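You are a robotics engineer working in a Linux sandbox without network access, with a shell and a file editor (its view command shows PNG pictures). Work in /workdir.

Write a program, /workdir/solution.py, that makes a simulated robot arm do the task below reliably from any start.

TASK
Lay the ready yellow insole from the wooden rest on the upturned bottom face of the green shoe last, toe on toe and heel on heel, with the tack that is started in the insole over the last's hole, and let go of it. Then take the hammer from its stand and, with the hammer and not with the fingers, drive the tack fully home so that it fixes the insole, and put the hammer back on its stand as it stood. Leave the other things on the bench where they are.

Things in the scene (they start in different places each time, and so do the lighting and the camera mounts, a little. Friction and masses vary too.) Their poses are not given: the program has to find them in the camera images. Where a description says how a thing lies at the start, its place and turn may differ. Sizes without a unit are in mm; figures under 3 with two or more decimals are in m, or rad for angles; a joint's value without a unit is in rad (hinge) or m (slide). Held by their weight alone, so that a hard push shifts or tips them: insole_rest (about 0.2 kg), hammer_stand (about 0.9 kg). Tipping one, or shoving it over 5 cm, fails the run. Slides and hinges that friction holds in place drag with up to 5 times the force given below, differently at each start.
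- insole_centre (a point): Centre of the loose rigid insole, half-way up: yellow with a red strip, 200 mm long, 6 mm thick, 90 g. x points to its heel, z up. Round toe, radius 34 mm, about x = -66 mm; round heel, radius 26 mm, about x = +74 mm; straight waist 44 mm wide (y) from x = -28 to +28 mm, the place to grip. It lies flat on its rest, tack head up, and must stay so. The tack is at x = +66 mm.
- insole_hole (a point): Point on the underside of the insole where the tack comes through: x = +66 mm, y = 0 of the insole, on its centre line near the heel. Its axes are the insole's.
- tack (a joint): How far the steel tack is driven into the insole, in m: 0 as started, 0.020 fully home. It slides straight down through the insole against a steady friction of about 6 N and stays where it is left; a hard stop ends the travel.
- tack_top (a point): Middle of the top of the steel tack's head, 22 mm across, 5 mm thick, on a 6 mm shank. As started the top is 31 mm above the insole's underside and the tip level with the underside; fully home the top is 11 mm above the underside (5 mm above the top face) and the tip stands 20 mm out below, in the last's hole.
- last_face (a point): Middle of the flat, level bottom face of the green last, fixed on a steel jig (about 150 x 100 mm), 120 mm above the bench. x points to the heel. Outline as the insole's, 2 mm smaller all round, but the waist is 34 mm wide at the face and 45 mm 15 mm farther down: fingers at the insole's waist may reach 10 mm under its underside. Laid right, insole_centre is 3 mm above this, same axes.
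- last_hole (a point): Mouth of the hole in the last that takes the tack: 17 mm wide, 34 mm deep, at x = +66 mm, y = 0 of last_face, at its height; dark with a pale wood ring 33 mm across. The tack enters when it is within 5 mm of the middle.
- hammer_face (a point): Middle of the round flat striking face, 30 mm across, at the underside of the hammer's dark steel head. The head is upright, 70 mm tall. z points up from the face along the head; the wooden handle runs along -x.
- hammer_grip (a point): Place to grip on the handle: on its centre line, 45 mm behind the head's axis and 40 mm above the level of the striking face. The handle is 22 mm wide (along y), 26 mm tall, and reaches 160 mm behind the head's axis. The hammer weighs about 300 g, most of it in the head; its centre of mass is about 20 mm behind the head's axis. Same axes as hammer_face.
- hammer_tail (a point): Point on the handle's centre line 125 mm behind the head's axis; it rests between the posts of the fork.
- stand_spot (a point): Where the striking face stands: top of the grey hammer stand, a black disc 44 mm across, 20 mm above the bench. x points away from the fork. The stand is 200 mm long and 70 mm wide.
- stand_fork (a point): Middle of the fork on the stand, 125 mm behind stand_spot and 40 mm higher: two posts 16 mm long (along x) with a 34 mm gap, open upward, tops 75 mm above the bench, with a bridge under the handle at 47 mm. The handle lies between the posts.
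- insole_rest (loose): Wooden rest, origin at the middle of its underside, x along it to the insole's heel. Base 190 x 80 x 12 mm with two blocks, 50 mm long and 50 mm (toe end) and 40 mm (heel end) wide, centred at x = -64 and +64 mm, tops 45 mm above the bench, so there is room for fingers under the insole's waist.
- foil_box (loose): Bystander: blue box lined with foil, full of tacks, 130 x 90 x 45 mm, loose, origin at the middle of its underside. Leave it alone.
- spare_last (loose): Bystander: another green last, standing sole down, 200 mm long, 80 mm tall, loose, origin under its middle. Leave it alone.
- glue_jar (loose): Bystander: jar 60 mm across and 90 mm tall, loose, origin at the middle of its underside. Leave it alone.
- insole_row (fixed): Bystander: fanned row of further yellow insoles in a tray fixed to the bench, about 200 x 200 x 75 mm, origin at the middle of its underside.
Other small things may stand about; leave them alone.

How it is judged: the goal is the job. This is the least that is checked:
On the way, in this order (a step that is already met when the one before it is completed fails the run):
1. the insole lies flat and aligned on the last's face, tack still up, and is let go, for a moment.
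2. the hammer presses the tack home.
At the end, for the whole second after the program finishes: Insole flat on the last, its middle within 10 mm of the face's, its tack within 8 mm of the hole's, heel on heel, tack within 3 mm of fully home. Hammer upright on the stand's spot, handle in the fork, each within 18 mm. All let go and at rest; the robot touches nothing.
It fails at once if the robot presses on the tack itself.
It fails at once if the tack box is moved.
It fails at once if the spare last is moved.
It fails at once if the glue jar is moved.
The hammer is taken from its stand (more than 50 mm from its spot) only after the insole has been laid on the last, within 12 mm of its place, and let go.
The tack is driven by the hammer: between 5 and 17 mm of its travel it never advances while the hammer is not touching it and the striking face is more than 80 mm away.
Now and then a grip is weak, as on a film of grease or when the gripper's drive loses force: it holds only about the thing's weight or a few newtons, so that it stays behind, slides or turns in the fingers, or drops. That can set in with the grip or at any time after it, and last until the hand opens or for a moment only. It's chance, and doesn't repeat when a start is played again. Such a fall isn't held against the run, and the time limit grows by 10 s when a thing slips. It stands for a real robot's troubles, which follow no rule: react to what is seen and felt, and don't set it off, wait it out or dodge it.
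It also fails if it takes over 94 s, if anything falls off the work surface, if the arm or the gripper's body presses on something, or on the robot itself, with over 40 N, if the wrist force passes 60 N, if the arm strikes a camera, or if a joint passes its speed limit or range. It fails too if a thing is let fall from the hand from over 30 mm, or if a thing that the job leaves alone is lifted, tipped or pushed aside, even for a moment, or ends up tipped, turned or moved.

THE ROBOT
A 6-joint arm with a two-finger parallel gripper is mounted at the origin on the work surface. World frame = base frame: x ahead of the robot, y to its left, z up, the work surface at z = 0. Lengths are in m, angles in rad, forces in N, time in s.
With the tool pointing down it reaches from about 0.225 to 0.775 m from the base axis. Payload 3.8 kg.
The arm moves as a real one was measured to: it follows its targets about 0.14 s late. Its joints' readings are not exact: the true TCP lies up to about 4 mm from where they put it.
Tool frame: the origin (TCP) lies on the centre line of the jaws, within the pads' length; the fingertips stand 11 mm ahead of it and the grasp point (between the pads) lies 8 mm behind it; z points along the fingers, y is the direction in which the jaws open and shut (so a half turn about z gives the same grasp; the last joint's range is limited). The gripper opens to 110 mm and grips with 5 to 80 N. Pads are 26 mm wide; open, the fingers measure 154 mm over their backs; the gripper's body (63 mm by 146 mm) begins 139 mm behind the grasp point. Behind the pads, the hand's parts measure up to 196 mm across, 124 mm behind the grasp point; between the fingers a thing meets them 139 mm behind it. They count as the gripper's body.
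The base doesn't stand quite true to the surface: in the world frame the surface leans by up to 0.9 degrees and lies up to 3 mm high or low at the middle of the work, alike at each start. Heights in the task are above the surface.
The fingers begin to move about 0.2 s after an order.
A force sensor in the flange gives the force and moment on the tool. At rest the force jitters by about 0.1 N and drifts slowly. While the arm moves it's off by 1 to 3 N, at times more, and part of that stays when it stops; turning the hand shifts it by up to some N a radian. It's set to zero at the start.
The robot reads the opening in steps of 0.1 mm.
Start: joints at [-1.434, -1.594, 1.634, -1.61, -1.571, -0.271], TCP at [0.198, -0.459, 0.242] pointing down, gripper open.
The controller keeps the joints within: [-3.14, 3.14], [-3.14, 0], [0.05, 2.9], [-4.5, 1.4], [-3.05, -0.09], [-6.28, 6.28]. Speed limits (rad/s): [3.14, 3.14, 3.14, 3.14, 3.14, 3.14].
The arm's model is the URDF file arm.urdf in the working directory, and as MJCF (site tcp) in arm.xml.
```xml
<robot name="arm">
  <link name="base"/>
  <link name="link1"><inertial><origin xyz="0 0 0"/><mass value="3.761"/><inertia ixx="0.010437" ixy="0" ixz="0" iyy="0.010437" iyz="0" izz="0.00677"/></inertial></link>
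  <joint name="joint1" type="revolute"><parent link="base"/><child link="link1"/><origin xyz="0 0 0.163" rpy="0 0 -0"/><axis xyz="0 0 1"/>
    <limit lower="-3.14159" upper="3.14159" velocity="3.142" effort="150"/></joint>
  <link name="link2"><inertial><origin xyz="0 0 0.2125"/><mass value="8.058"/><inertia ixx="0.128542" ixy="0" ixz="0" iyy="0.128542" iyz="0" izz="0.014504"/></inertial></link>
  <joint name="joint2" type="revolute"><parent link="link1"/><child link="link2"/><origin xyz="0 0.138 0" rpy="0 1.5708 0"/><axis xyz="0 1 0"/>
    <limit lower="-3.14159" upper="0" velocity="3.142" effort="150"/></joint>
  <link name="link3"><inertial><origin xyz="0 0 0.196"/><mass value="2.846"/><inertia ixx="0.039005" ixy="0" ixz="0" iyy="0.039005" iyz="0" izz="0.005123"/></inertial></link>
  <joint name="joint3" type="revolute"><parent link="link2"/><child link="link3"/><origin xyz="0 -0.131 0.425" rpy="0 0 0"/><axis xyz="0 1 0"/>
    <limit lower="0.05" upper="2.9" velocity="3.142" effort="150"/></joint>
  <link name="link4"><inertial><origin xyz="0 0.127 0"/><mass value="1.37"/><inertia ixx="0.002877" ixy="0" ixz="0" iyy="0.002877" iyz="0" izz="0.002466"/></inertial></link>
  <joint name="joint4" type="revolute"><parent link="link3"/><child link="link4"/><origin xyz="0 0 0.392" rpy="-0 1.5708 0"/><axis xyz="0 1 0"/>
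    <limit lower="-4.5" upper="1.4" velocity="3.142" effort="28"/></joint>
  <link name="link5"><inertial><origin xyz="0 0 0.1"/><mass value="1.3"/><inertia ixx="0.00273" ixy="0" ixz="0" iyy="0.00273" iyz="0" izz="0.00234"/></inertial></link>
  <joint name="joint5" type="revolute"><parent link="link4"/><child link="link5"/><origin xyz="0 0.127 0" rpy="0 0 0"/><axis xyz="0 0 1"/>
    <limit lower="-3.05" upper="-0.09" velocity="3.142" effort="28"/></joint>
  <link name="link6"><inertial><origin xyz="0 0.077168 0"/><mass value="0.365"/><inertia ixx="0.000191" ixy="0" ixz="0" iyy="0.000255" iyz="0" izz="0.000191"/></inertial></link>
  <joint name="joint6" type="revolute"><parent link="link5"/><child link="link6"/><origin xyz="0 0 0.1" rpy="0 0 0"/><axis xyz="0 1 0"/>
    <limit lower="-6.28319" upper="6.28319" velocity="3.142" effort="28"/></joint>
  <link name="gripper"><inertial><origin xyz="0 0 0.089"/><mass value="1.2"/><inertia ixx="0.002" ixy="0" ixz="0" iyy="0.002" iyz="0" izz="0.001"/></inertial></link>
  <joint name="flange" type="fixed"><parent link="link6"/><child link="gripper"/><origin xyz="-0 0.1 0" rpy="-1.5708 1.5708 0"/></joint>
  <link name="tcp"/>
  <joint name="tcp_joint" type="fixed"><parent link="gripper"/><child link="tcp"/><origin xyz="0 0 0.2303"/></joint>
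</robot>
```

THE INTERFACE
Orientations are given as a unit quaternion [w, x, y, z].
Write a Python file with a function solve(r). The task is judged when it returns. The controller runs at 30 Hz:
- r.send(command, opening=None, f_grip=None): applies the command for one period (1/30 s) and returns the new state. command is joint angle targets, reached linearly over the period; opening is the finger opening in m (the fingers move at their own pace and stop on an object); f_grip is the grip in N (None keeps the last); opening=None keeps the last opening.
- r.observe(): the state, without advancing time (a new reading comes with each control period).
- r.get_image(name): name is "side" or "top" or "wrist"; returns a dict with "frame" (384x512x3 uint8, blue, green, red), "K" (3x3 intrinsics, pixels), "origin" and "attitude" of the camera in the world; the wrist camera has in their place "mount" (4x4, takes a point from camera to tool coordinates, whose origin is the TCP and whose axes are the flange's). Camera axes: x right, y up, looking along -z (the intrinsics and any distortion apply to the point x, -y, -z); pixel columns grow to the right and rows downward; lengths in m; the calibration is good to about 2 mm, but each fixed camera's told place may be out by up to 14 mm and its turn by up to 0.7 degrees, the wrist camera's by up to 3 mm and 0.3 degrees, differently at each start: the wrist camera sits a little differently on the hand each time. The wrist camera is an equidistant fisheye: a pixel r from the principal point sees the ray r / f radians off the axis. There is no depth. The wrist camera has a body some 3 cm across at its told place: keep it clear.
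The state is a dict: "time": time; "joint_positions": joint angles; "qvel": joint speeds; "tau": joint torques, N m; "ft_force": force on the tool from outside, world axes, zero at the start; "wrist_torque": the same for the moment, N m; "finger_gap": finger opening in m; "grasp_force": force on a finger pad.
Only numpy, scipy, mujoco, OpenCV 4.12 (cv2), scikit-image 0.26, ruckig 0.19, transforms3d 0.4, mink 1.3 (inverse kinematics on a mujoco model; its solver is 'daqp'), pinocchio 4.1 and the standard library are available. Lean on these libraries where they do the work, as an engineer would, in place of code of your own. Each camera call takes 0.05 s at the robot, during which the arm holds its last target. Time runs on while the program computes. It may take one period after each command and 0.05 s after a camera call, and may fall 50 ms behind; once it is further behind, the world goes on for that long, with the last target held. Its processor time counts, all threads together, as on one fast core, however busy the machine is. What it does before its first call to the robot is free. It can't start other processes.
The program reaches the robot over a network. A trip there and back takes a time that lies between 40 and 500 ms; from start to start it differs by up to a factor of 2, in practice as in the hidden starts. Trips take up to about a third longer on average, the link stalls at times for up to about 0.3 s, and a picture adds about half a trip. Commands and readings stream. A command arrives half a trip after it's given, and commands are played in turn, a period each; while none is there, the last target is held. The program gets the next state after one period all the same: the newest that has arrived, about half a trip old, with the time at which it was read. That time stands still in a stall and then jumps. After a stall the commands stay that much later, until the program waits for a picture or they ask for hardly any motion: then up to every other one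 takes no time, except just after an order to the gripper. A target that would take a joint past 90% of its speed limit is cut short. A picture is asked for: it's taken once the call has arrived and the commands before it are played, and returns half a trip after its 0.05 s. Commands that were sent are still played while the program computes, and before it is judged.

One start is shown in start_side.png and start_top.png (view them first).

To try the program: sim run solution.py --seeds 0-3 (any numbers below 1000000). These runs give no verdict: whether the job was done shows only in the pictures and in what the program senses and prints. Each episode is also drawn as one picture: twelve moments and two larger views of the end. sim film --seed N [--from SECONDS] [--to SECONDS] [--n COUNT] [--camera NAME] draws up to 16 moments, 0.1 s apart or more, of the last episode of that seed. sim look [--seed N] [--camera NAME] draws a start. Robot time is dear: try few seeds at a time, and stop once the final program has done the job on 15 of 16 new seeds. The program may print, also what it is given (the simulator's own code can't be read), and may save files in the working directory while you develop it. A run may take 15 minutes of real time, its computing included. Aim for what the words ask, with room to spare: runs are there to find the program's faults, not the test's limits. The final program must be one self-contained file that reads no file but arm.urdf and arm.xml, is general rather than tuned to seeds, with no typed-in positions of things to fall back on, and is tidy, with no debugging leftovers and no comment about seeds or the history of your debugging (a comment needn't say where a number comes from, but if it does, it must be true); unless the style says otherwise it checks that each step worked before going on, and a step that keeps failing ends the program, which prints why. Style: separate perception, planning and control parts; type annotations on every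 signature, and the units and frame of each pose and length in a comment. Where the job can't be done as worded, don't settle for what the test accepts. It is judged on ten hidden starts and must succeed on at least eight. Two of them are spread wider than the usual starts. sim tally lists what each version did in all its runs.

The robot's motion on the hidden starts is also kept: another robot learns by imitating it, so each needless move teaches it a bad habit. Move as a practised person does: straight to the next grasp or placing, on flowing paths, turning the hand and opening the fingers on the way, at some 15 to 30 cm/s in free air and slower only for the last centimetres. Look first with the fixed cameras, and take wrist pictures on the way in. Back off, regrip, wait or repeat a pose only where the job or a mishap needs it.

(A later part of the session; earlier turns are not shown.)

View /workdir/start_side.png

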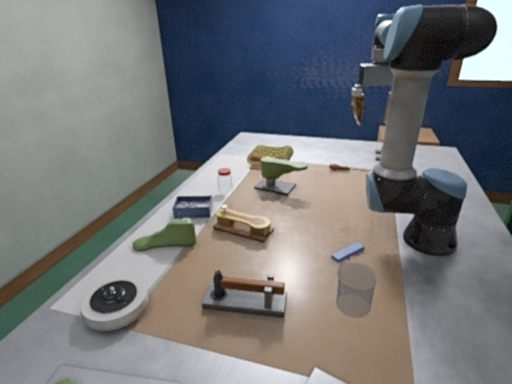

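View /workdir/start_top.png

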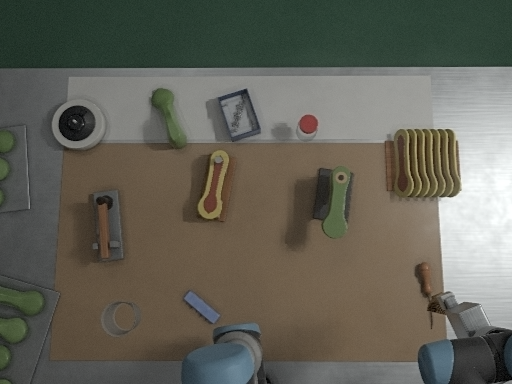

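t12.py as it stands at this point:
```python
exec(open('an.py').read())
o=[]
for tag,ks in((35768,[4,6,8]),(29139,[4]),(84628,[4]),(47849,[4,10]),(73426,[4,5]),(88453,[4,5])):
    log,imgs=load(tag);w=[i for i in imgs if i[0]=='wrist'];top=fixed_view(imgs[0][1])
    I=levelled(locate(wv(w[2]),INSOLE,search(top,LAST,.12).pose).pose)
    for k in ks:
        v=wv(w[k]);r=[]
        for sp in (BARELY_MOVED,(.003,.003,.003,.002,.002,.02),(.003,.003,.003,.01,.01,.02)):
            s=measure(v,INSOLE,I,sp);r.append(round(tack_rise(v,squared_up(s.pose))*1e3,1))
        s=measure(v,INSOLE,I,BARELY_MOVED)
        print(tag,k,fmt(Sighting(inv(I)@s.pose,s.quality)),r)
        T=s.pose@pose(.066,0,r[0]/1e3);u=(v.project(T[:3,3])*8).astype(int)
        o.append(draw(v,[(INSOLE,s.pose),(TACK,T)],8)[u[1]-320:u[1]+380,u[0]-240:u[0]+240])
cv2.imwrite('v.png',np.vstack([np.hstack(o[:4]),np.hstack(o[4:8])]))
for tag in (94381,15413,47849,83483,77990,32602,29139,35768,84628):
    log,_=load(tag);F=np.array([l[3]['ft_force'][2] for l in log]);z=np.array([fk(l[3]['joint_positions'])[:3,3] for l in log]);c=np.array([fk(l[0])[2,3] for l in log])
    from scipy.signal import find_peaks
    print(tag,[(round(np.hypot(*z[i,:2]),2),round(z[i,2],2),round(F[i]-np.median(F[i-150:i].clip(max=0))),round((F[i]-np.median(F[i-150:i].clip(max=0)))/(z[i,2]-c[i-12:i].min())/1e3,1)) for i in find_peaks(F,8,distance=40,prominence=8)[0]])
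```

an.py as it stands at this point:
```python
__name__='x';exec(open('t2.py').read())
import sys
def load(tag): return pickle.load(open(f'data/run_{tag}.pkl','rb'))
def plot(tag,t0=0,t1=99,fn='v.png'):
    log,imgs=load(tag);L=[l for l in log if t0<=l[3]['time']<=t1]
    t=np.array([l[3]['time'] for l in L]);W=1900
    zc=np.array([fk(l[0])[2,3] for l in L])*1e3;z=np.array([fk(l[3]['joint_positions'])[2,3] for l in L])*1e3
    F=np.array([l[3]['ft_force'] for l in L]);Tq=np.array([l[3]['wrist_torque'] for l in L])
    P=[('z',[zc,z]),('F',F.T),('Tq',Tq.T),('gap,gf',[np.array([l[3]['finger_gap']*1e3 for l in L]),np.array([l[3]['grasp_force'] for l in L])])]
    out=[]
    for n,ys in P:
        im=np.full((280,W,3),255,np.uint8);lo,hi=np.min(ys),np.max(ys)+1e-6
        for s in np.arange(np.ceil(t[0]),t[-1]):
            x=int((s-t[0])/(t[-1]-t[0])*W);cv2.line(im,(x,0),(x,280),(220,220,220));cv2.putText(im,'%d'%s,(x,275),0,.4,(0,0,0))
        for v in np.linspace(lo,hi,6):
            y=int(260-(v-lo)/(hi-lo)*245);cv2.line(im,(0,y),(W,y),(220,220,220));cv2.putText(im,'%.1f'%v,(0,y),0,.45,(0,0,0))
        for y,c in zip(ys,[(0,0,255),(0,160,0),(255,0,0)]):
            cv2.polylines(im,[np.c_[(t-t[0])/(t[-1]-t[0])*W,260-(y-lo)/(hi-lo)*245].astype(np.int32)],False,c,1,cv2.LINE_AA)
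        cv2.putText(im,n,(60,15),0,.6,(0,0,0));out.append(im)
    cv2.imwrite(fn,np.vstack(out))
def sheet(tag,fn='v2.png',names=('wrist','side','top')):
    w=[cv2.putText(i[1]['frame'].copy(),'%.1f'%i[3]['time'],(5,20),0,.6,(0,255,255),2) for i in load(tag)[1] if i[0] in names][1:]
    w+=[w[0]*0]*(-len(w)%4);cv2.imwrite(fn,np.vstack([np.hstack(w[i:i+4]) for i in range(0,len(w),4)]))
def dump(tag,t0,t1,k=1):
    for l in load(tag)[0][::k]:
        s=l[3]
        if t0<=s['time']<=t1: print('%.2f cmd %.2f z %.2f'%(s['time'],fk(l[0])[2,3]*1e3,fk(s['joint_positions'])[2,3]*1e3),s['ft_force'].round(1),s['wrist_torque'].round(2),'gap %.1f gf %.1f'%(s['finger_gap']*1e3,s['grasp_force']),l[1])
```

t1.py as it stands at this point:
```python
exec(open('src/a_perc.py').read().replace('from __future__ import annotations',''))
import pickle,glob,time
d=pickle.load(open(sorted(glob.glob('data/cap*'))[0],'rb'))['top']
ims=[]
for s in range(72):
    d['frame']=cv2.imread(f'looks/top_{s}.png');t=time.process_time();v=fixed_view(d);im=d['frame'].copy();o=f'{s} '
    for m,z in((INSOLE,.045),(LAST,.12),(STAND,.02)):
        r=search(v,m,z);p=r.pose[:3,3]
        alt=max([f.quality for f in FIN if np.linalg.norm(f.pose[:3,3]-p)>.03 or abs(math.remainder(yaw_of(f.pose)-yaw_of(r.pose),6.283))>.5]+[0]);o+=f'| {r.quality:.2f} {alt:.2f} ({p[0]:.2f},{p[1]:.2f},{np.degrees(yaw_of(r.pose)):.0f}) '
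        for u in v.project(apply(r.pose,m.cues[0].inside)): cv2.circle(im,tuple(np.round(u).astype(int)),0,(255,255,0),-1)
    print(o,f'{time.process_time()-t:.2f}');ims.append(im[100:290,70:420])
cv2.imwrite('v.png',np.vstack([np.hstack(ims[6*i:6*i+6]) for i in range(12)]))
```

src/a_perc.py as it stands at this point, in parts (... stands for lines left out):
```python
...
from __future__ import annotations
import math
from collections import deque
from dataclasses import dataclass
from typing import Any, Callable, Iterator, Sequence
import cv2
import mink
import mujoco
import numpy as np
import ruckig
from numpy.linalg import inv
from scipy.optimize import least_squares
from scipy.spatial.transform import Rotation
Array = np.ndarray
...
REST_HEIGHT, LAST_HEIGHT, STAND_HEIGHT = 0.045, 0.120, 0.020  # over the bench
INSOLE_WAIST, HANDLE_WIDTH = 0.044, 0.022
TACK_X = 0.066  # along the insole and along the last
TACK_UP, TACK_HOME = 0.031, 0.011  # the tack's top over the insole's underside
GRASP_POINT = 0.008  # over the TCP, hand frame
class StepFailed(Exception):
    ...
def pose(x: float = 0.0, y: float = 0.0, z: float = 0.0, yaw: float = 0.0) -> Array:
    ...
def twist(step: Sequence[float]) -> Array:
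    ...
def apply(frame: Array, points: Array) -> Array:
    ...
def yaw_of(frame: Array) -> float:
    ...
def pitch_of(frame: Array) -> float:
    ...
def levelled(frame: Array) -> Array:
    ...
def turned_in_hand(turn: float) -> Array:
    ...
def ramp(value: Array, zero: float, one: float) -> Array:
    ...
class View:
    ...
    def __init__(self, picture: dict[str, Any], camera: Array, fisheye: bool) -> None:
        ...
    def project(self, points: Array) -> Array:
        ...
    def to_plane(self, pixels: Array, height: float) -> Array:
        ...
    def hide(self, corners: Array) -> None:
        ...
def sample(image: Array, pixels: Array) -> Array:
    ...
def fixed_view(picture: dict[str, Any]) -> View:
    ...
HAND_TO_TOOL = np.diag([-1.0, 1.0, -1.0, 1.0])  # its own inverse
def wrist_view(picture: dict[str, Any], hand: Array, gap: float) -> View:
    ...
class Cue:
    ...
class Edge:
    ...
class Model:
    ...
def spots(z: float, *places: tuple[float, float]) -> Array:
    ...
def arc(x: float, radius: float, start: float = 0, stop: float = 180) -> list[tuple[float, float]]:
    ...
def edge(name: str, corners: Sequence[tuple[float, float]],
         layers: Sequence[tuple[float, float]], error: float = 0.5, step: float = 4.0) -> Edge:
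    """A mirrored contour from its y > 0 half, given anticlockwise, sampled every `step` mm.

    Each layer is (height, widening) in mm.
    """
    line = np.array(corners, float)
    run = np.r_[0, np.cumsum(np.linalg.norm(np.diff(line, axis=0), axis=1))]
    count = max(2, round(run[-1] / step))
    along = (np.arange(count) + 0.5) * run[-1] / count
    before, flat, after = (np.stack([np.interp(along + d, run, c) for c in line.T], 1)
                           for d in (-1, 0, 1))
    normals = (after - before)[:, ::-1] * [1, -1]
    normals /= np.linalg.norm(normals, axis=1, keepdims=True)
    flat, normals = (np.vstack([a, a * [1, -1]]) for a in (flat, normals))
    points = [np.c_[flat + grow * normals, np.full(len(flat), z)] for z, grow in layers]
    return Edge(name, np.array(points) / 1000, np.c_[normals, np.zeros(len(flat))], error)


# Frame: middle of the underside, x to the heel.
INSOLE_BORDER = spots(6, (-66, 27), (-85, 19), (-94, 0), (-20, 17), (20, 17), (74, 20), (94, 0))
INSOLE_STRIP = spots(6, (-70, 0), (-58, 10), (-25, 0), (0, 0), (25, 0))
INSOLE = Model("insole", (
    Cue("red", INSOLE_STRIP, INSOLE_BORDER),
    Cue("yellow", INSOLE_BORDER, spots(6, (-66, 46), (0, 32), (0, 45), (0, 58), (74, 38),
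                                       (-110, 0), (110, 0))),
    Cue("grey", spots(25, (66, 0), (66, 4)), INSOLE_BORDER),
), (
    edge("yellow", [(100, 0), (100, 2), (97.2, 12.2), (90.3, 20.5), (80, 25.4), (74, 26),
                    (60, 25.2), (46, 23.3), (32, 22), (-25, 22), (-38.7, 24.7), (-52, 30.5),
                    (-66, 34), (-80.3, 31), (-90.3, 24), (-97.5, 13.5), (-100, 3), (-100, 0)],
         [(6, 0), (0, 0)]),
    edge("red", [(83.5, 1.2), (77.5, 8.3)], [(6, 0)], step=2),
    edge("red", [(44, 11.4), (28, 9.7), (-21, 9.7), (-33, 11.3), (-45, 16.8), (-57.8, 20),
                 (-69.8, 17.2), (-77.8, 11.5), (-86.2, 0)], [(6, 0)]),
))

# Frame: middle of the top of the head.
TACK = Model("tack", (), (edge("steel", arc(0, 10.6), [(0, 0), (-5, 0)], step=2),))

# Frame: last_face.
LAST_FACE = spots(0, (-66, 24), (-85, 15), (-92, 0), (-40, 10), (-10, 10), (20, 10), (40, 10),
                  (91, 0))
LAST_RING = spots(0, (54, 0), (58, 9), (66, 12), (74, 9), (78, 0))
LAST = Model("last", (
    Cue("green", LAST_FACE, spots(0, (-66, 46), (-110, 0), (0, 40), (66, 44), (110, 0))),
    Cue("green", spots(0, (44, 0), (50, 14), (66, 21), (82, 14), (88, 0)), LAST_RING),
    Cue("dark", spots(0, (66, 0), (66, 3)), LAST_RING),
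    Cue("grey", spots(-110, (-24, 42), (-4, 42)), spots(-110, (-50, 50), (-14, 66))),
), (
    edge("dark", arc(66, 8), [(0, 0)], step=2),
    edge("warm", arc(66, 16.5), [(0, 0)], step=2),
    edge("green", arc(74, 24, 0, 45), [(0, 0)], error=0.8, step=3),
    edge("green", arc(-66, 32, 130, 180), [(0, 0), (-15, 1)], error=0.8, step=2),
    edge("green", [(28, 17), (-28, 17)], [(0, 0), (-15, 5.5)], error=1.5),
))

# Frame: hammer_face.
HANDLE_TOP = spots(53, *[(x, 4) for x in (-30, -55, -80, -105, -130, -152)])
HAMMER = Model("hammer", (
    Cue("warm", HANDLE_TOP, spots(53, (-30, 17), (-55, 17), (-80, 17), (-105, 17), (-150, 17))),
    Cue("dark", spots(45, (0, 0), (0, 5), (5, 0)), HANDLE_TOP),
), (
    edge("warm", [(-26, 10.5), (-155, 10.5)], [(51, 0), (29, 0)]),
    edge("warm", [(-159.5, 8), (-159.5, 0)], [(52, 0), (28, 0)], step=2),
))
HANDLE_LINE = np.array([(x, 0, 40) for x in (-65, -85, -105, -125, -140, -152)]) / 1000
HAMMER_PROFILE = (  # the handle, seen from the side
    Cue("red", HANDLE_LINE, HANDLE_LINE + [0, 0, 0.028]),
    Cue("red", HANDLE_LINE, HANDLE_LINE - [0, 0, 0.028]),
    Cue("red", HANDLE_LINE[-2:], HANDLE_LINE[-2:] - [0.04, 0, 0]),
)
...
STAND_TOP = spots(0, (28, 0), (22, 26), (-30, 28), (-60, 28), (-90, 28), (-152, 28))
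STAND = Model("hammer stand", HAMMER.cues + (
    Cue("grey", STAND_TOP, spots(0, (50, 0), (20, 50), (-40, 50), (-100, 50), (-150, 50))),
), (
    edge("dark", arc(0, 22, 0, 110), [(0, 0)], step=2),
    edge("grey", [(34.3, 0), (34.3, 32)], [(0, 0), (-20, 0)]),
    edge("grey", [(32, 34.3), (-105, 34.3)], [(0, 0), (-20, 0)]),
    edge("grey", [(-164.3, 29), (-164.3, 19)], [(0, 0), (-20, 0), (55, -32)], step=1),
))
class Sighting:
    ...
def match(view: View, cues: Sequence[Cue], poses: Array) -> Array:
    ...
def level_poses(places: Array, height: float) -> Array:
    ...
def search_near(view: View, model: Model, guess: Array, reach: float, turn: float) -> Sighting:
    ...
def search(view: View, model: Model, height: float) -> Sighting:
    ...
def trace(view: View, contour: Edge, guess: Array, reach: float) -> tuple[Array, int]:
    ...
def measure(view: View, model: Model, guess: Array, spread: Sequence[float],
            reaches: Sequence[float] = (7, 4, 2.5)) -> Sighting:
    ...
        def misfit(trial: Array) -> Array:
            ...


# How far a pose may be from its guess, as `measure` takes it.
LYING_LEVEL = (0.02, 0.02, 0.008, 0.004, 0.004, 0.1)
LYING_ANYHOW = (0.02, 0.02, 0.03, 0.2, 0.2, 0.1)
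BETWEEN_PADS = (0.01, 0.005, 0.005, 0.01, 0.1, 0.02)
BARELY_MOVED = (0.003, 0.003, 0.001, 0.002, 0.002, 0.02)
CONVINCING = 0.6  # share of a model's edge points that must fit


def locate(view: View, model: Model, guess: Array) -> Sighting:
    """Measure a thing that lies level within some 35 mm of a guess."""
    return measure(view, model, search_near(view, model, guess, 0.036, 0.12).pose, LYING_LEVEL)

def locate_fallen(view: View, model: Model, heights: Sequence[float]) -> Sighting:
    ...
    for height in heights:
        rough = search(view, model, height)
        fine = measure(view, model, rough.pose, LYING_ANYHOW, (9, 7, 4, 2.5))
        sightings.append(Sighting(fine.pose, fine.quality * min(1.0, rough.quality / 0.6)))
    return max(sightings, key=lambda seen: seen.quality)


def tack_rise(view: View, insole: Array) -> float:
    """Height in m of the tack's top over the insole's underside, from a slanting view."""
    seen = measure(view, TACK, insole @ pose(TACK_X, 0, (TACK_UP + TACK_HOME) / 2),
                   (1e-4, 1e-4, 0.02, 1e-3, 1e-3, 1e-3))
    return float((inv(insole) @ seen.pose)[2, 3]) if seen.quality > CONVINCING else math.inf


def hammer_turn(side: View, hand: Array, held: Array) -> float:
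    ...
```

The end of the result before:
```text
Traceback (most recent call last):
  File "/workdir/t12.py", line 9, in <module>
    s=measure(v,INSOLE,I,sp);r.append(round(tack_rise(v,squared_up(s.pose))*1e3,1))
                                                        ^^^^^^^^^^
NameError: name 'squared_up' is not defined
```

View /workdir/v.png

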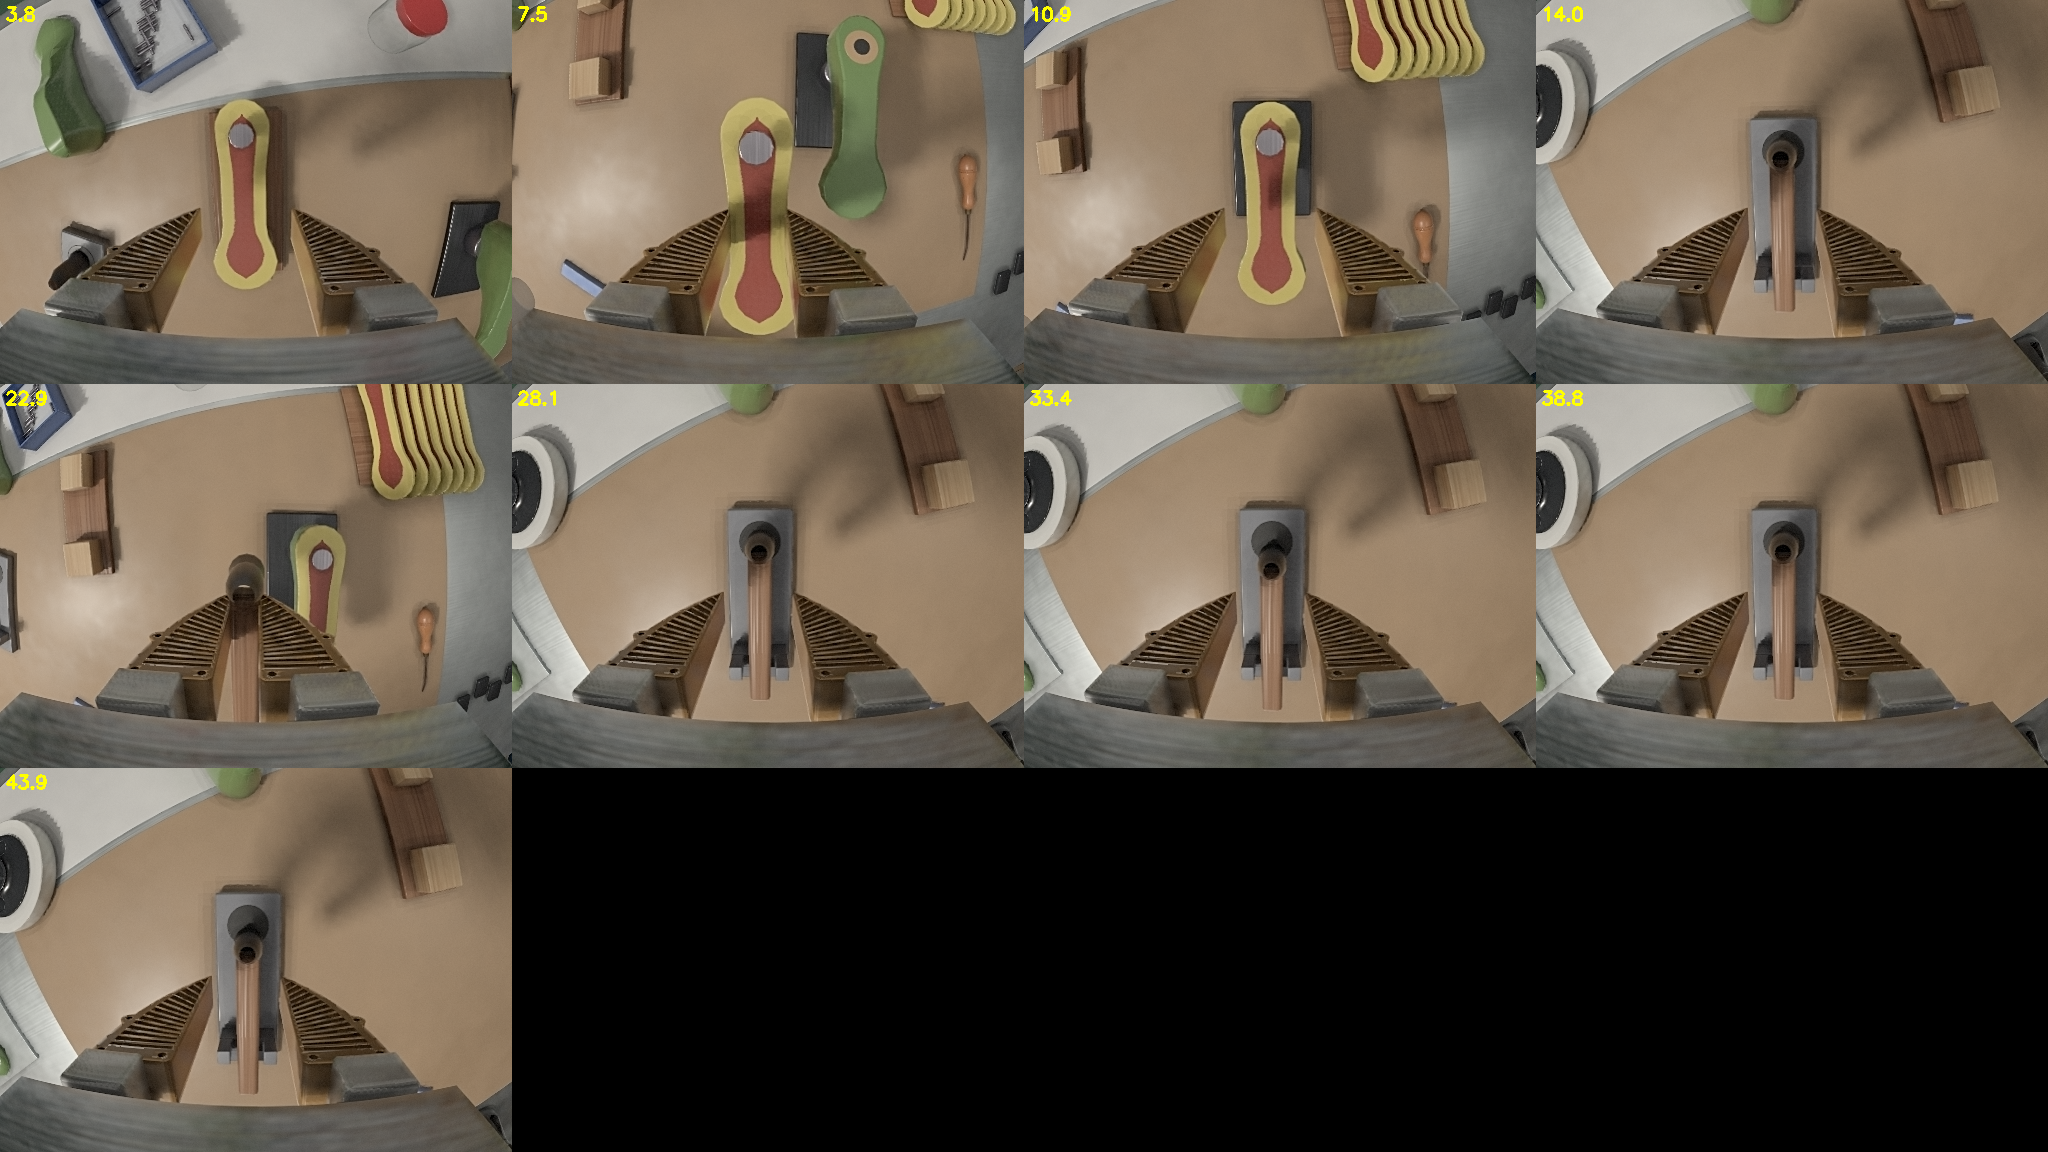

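```bash
cd /workdir; sed -i "1s/.*/exec((open('src\/a_perc.py').read()+open('src\/b_plan.py').read()).replace('from __future__ import annotations',''))/" t2.py; sed -i "s/^__name__='x';/__name__='builtins';/" an.py; python t12.py | sed 's/np.float64//g'
```

View /workdir/v.png

```text
35768 4 q0.89 [ 0.2 -0.3 -1.2] yaw 0.2 pitch 0.0 [13.9, 14.7, 14.7]
35768 6 q0.89 [ 1.7 -0.7 -1.5] yaw 0.2 pitch -0.0 [14.1, 14.2, 14.5]
35768 8 q0.89 [ 3.2 -0.9 -1.4] yaw 0.1 pitch -0.0 [14.0, 14.2, 14.0]
29139 4 q0.77 [-0.3 -0.1 -1.4] yaw 0.4 pitch 0.0 [11.8, 12.1, 12.5]
84628 4 q0.78 [ 0.3  0.1 -0.5] yaw 0.2 pitch 0.0 [11.1, 11.2, 11.1]
47849 4 q0.94 [ 7.7 -0.4 -1.3] yaw 0.1 pitch 0.0 [30.5, 30.6, 30.3]
47849 10 q0.92 [ 1.  -0.  -2.1] yaw -0.1 pitch 0.0 [10.9, 11.2, 11.3]
73426 4 q1.00 [ 0.2  0.7 -1.4] yaw 0.1 pitch 0.0 [30.0, 30.5, 30.1]
73426 5 q1.00 [ 2.2  0.1 -1.6] yaw 0.3 pitch 0.0 [10.0, 10.3, 10.0]
88453 4 q0.99 [-0.1  0.7 -1.6] yaw 0.2 pitch 0.0 [30.2, 30.6, 30.1]
88453 5 q0.99 [-0.3  0.3 -1.7] yaw 0.2 pitch 0.0 [12.2, 12.5, 11.9]
94381 [((0.68), (0.17), 22, (9.1)), ((0.62), (0.05), 13, (11.6))]
15413 [((0.49), (0.13), 12, (10.5)), ((0.53), (0.15), 24, (13.1)), ((0.59), (0.04), 13, (11.4))]
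47849 [((0.57), (0.17), 43, (10.7)), ((0.53), (0.05), 17, (11.6)), ((0.54), (0.13), 11, (8.9)), ((0.57), (0.16), 19, (9.6)), ((0.53), (0.05), 18, (11.8))]
83483 [((0.51), (0.13), 12, (10.4)), ((0.55), (0.16), 17, (11.6)), ((0.62), (0.05), 14, (11.2))]
77990 [((0.65), (0.13), 11, (8.8)), ((0.68), (0.16), 19, (8.0)), ((0.66), (0.06), 15, (11.3))]
32602 [((0.66), (0.16), 20, (8.1)), ((0.6), (0.04), 16, (11.8))]
29139 [((0.53), (0.13), 9, (10.5)), ((0.56), (0.16), 23, (11.5)), ((0.59), (0.06), 17, (10.8)), ((0.59), (0.06), 11, (8.3)), ((0.59), (0.06), 15, (9.3)), ((0.59), (0.06), 11, (8.1)), ((0.59), (0.06), 15, (10.0))]
35768 [((0.58), (0.13), 13, (9.4)), ((0.62), (0.16), 20, (8.9)), ((0.65), (0.06), 10, (8.3)), ((0.62), (0.16), 40, (9.3)), ((0.65), (0.06), 12, (9.7)), ((0.62), (0.16), 39, (9.3)), ((0.65), (0.05), 14, (10.2)), ((0.58), (0.13), 13, (8.7)), ((0.62), (0.16), 40, (9.6)), ((0.65), (0.05), 14, (9.6))]
84628 [((0.64), (0.13), 10, (7.2)), ((0.67), (0.16), 19, (8.0))]
```

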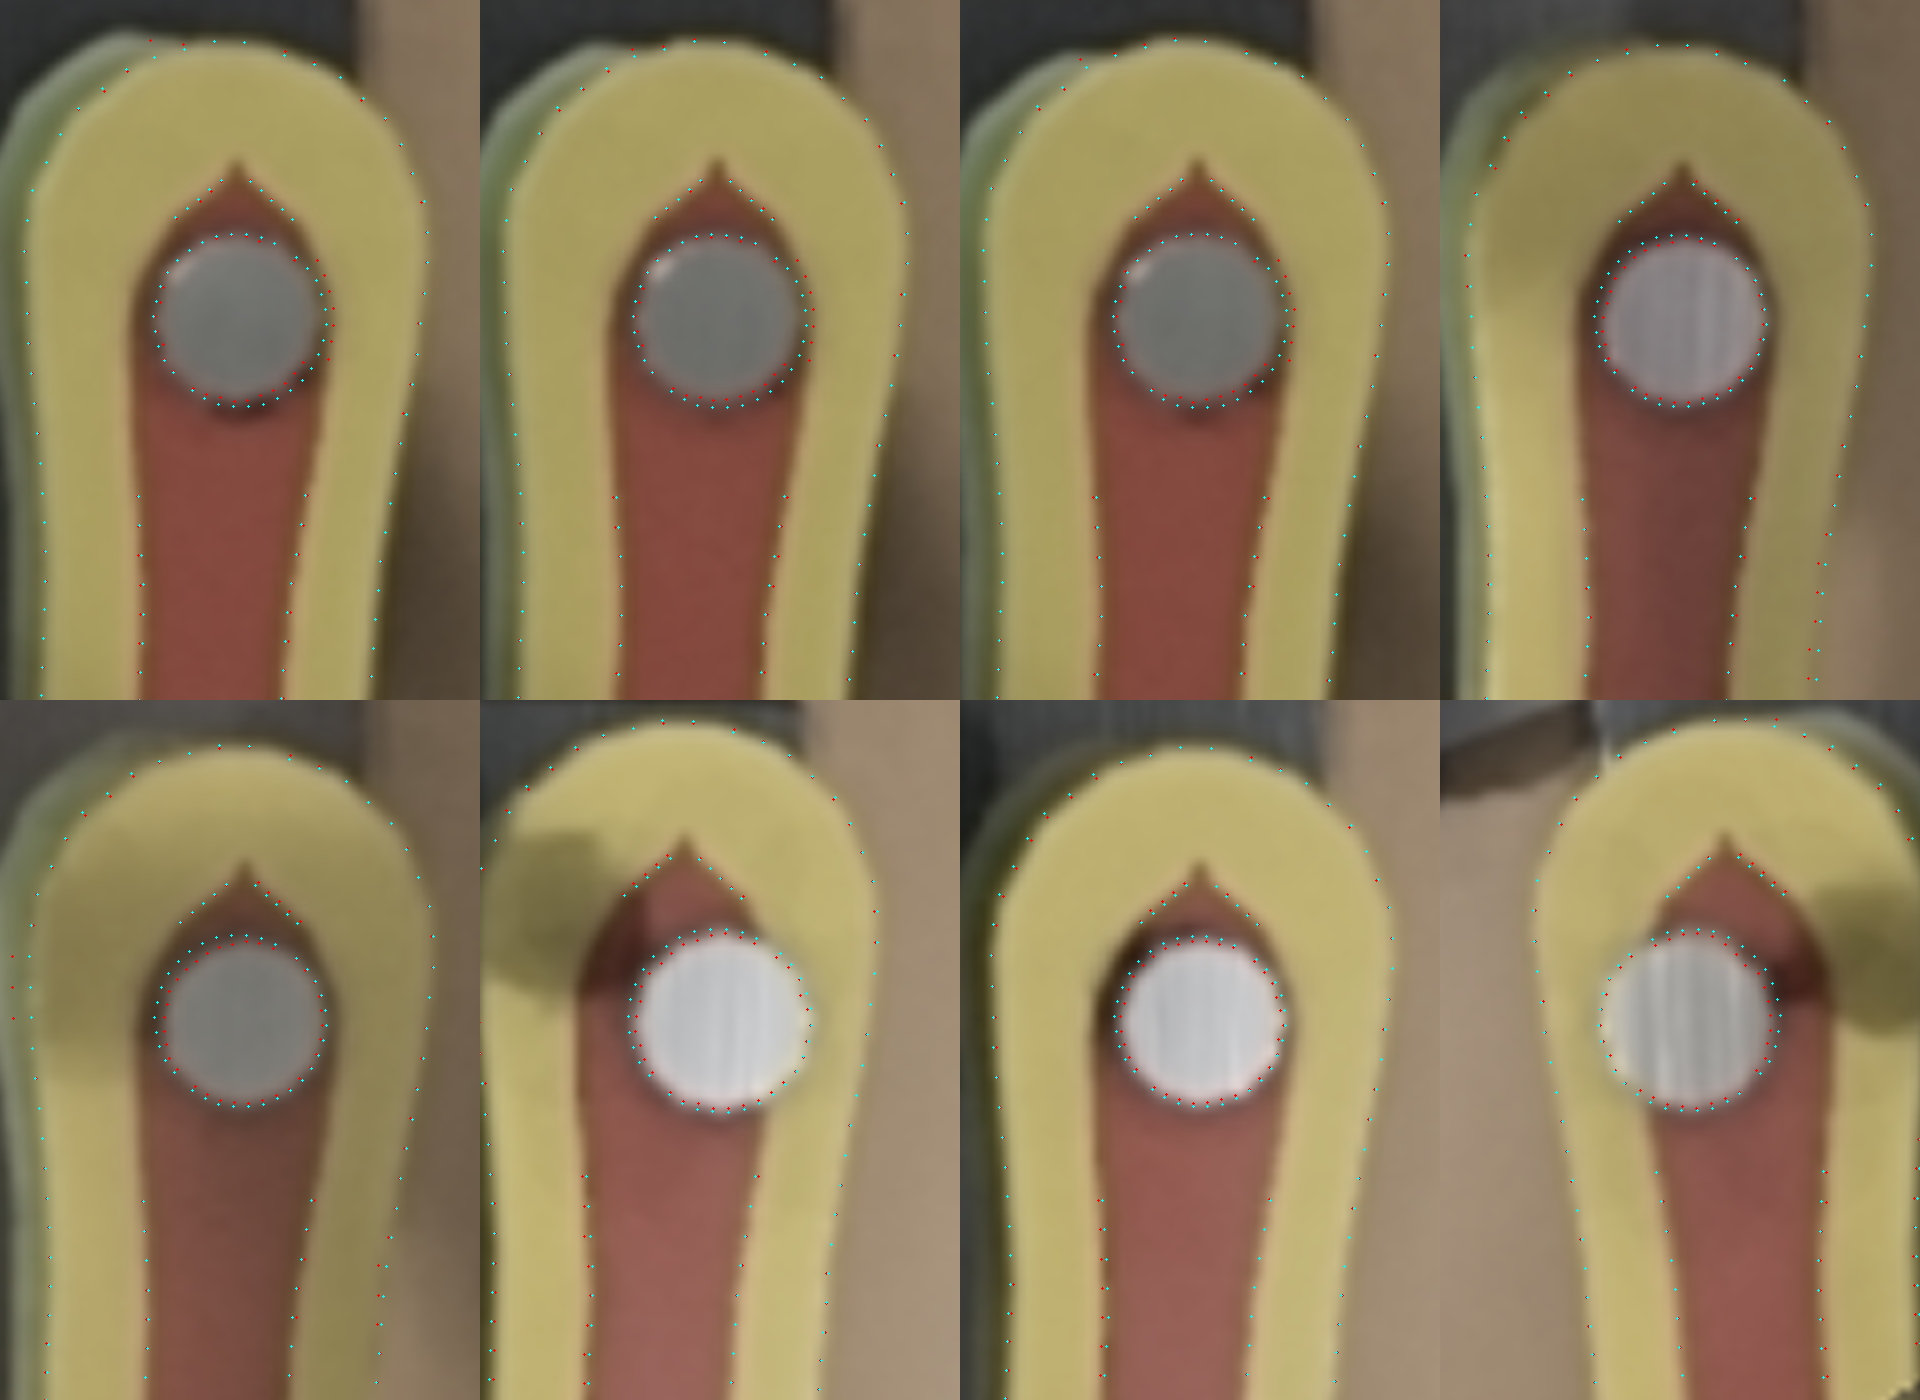

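```bash
cd /workdir; python - <<'E'
p='src/a_perc.py';s=open(p).read()
a=s.index('# Frame: middle of the top of the head.');b=s.index('# Frame: last_face')
s=s[:a]+'''# Frame: middle of the top of the head, x pointing away from the camera. The far side of the
# rim is left out: it merges with the edge of the red strip.
TACK = Model("tack", (), (edge("steel", arc(0, 10.2, 60, 180), [(0, 0)], step=1.5),))

'''+s[b:]
s=s.replace('''    seen = measure(view, TACK, insole @ pose(TACK_X, 0, (TACK_UP + TACK_HOME) / 2),
                   (1e-4, 1e-4, 0.02, 1e-3, 1e-3, 1e-3))
''','''    away = [TACK_X, 0] - (inv(insole) @ view.camera)[:2, 3]
    guess = insole @ pose(TACK_X, 0, (TACK_UP + TACK_HOME) / 2, math.atan2(away[1], away[0]))
    seen = measure(view, TACK, guess, (1e-5, 1e-5, 0.02, 1e-3, 1e-3, 1e-3))
''')
s=s.replace('''[(52, 0), (28, 0)], step=2),
''','''[(52, 0), (28, 0)], step=1.5),
    edge("warm", [(-13.5, 0), (-13, 3.5), (-11.5, 7)], [(53, 0)], error=0.8, step=1),
''')
s=s.replace('''    Cue("dark", spots(45, (0, 0), (0, 5), (5, 0)), HANDLE_TOP),
''','''    Cue("dark", spots(45, (0, 0), (0, 5), (5, 0)), HANDLE_TOP),
''')
s=s.replace('''def tack_rise(''','''def locate_hammer(view: View, stand: Array) -> Sighting:
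    """Measure the hammer where it stands on the stand, within some 20 mm of the spot."""
    fits = [measure(view, HAMMER, stand @ pose(x), ON_THE_STAND) for x in (0, -0.012, 0.012)]
    best = max(fits, key=lambda seen: round(seen.quality, 1))
    likeness = match(view, HAMMER.cues, best.pose[None])[0]
    return Sighting(levelled(best.pose), best.quality * min(1.0, likeness / 0.5))


def tack_rise(''')
s=s.replace("CONVINCING =","ON_THE_STAND = (0.006, 0.005, 5e-4, 1e-3, 1e-3, 0.05)\nCONVINCING =")
open(p,'w').write(s)
E
python t12.py | head -11
cat > t13.py <<'E'
exec(open('an.py').read())
o=[]
for tag in (94381,15413,47849,83483,77990,32602,29139,35768,84628):
    log,imgs=load(tag);top=fixed_view(imgs[0][1]);S=search(top,STAND,.02).pose
    w=[i for i in imgs if i[0]=='wrist' and abs(i[3]['finger_gap']-.054)<.003]
    S=levelled(locate(wv(w[0]),STAND,S).pose)
    for i in w:
        v=wv(i);h=locate_hammer(v,S);print(tag,fmt(Sighting(inv(S)@h.pose,h.quality)),[round(measure(v,HAMMER,S@pose(x),ON_THE_STAND).quality,2) for x in (0,-.012,.012)])
        if i is w[1]: o.append(draw(v,[(HAMMER,h.pose)],5)[600:1650,1120:1340])
cv2.imwrite('v.png',np.hstack(o))
E
python t13.py
```

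View /workdir/v.png

```text
35768 4 q0.89 [ 0.2 -0.3 -1.2] yaw 0.2 pitch 0.0 [8.5, 8.6, 9.3]
35768 6 q0.89 [ 1.7 -0.7 -1.5] yaw 0.2 pitch -0.0 [8.6, 8.8, 9.1]
35768 8 q0.89 [ 3.2 -0.9 -1.4] yaw 0.1 pitch -0.0 [8.5, 8.7, 8.4]
29139 4 q0.77 [-0.3 -0.1 -1.4] yaw 0.4 pitch 0.0 [10.0, 10.1, 10.6]
84628 4 q0.78 [ 0.3  0.1 -0.5] yaw 0.2 pitch 0.0 [10.2, 10.2, 10.2]
47849 4 q0.94 [ 7.7 -0.4 -1.3] yaw 0.1 pitch 0.0 [28.4, 28.3, 27.9]
47849 10 q0.92 [ 1.  -0.  -2.1] yaw -0.1 pitch 0.0 [8.1, 8.2, 8.2]
73426 4 q1.00 [ 0.2  0.7 -1.4] yaw 0.1 pitch 0.0 [28.0, 28.4, 27.9]
73426 5 q1.00 [ 2.2  0.1 -1.6] yaw 0.3 pitch 0.0 [7.8, 8.1, 7.7]
88453 4 q0.99 [-0.1  0.7 -1.6] yaw 0.2 pitch 0.0 [27.7, 27.9, 27.4]
88453 5 q0.99 [-0.3  0.3 -1.7] yaw 0.2 pitch 0.0 [9.4, 9.5, 8.9]
94381 q0.69 [ 2.2 -0.8 -0.5] yaw -1.9 pitch -0.0 [0.69, 0.4, 0.72]
94381 q0.81 [ 1.9 -2.4 -0.5] yaw -3.1 pitch -0.0 [0.81, 0.49, 0.76]
15413 q0.90 [ 3.7 -2.   2.6] yaw 0.5 pitch -0.0 [0.9, 0.92, 0.9]
15413 q0.90 [ 4.2 -2.   3. ] yaw 0.6 pitch -0.0 [0.9, 0.71, 0.9]
47849 q0.83 [ 0.3 -1.4 -0.8] yaw -0.3 pitch -0.0 [0.83, 0.78, 0.67]
47849 q0.85 [-2.4 -1.6 -0.9] yaw -0.8 pitch -0.0 [0.85, 0.88, 0.73]
47849 q0.82 [-2.  -1.5 -0.6] yaw -0.8 pitch -0.0 [0.82, 0.83, 0.65]
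47849 q0.78 [ 0.4 -1.1 -0.8] yaw -0.3 pitch -0.0 [0.78, 0.76, 0.69]
83483 q0.86 [ 4.  -0.7 -0.4] yaw 0.9 pitch -0.0 [0.86, 0.53, 0.88]
83483 q0.95 [ 5.3 -0.8  1.2] yaw 0.5 pitch -0.0 [0.93, 0.55, 0.95]
77990 q0.85 [-1.5 -0.2 -0.3] yaw -0.5 pitch -0.0 [0.85, 0.85, 0.75]
77990 q0.88 [-1.5 -1.5  0.3] yaw -0.8 pitch -0.0 [0.88, 0.89, 0.75]
32602 q0.92 [-0.3 -1.   1.6] yaw -0.8 pitch -0.0 [0.92, 0.92, 0.77]
32602 q0.97 [-0.8 -3.4  1.6] yaw -1.1 pitch -0.0 [0.97, 0.78, 0.76]
29139 q0.85 [ 1.   1.1 -0.6] yaw 0.0 pitch -0.0 [0.85, 0.88, 0.76]
29139 q0.83 [-0.3 -0.2  0.3] yaw 0.1 pitch -0.0 [0.83, 0.84, 0.72]
29139 q0.95 [-14.   -0.5   0.8] yaw -0.1 pitch -0.0 [0.8, 0.95, 0.7]
29139 q0.86 [ 0.  -0.3  0.1] yaw 0.1 pitch -0.0 [0.81, 0.86, 0.74]
29139 q0.95 [-13.7  -0.4   1. ] yaw -0.1 pitch -0.0 [0.82, 0.95, 0.74]
35768 q0.89 [ 3.3  0.1 -0. ] yaw -0.6 pitch -0.0 [0.89, 0.58, 0.76]
35768 q0.95 [0.  0.2 0.5] yaw -0.1 pitch -0.0 [0.95, 0.95, 0.86]
35768 q0.82 [0.6 0.8 0.1] yaw 0.3 pitch -0.0 [0.82, 0.84, 0.73]
35768 q0.89 [1.1 0.5 0.2] yaw 0.1 pitch -0.0 [0.89, 0.91, 0.84]
35768 q0.91 [ 1.6  0.4 -0.1] yaw -0.0 pitch -0.0 [0.91, 0.77, 0.82]
35768 q0.86 [-0.3  0.9  0. ] yaw 0.2 pitch -0.0 [0.83, 0.86, 0.73]
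84628 q0.78 [2.6 0.9 1.8] yaw 0.3 pitch -0.0 [0.73, 0.74, 0.78]
84628 q0.97 [-1.  -0.5 -0.4] yaw 0.6 pitch -0.0 [0.97, 0.94, 0.91]
```

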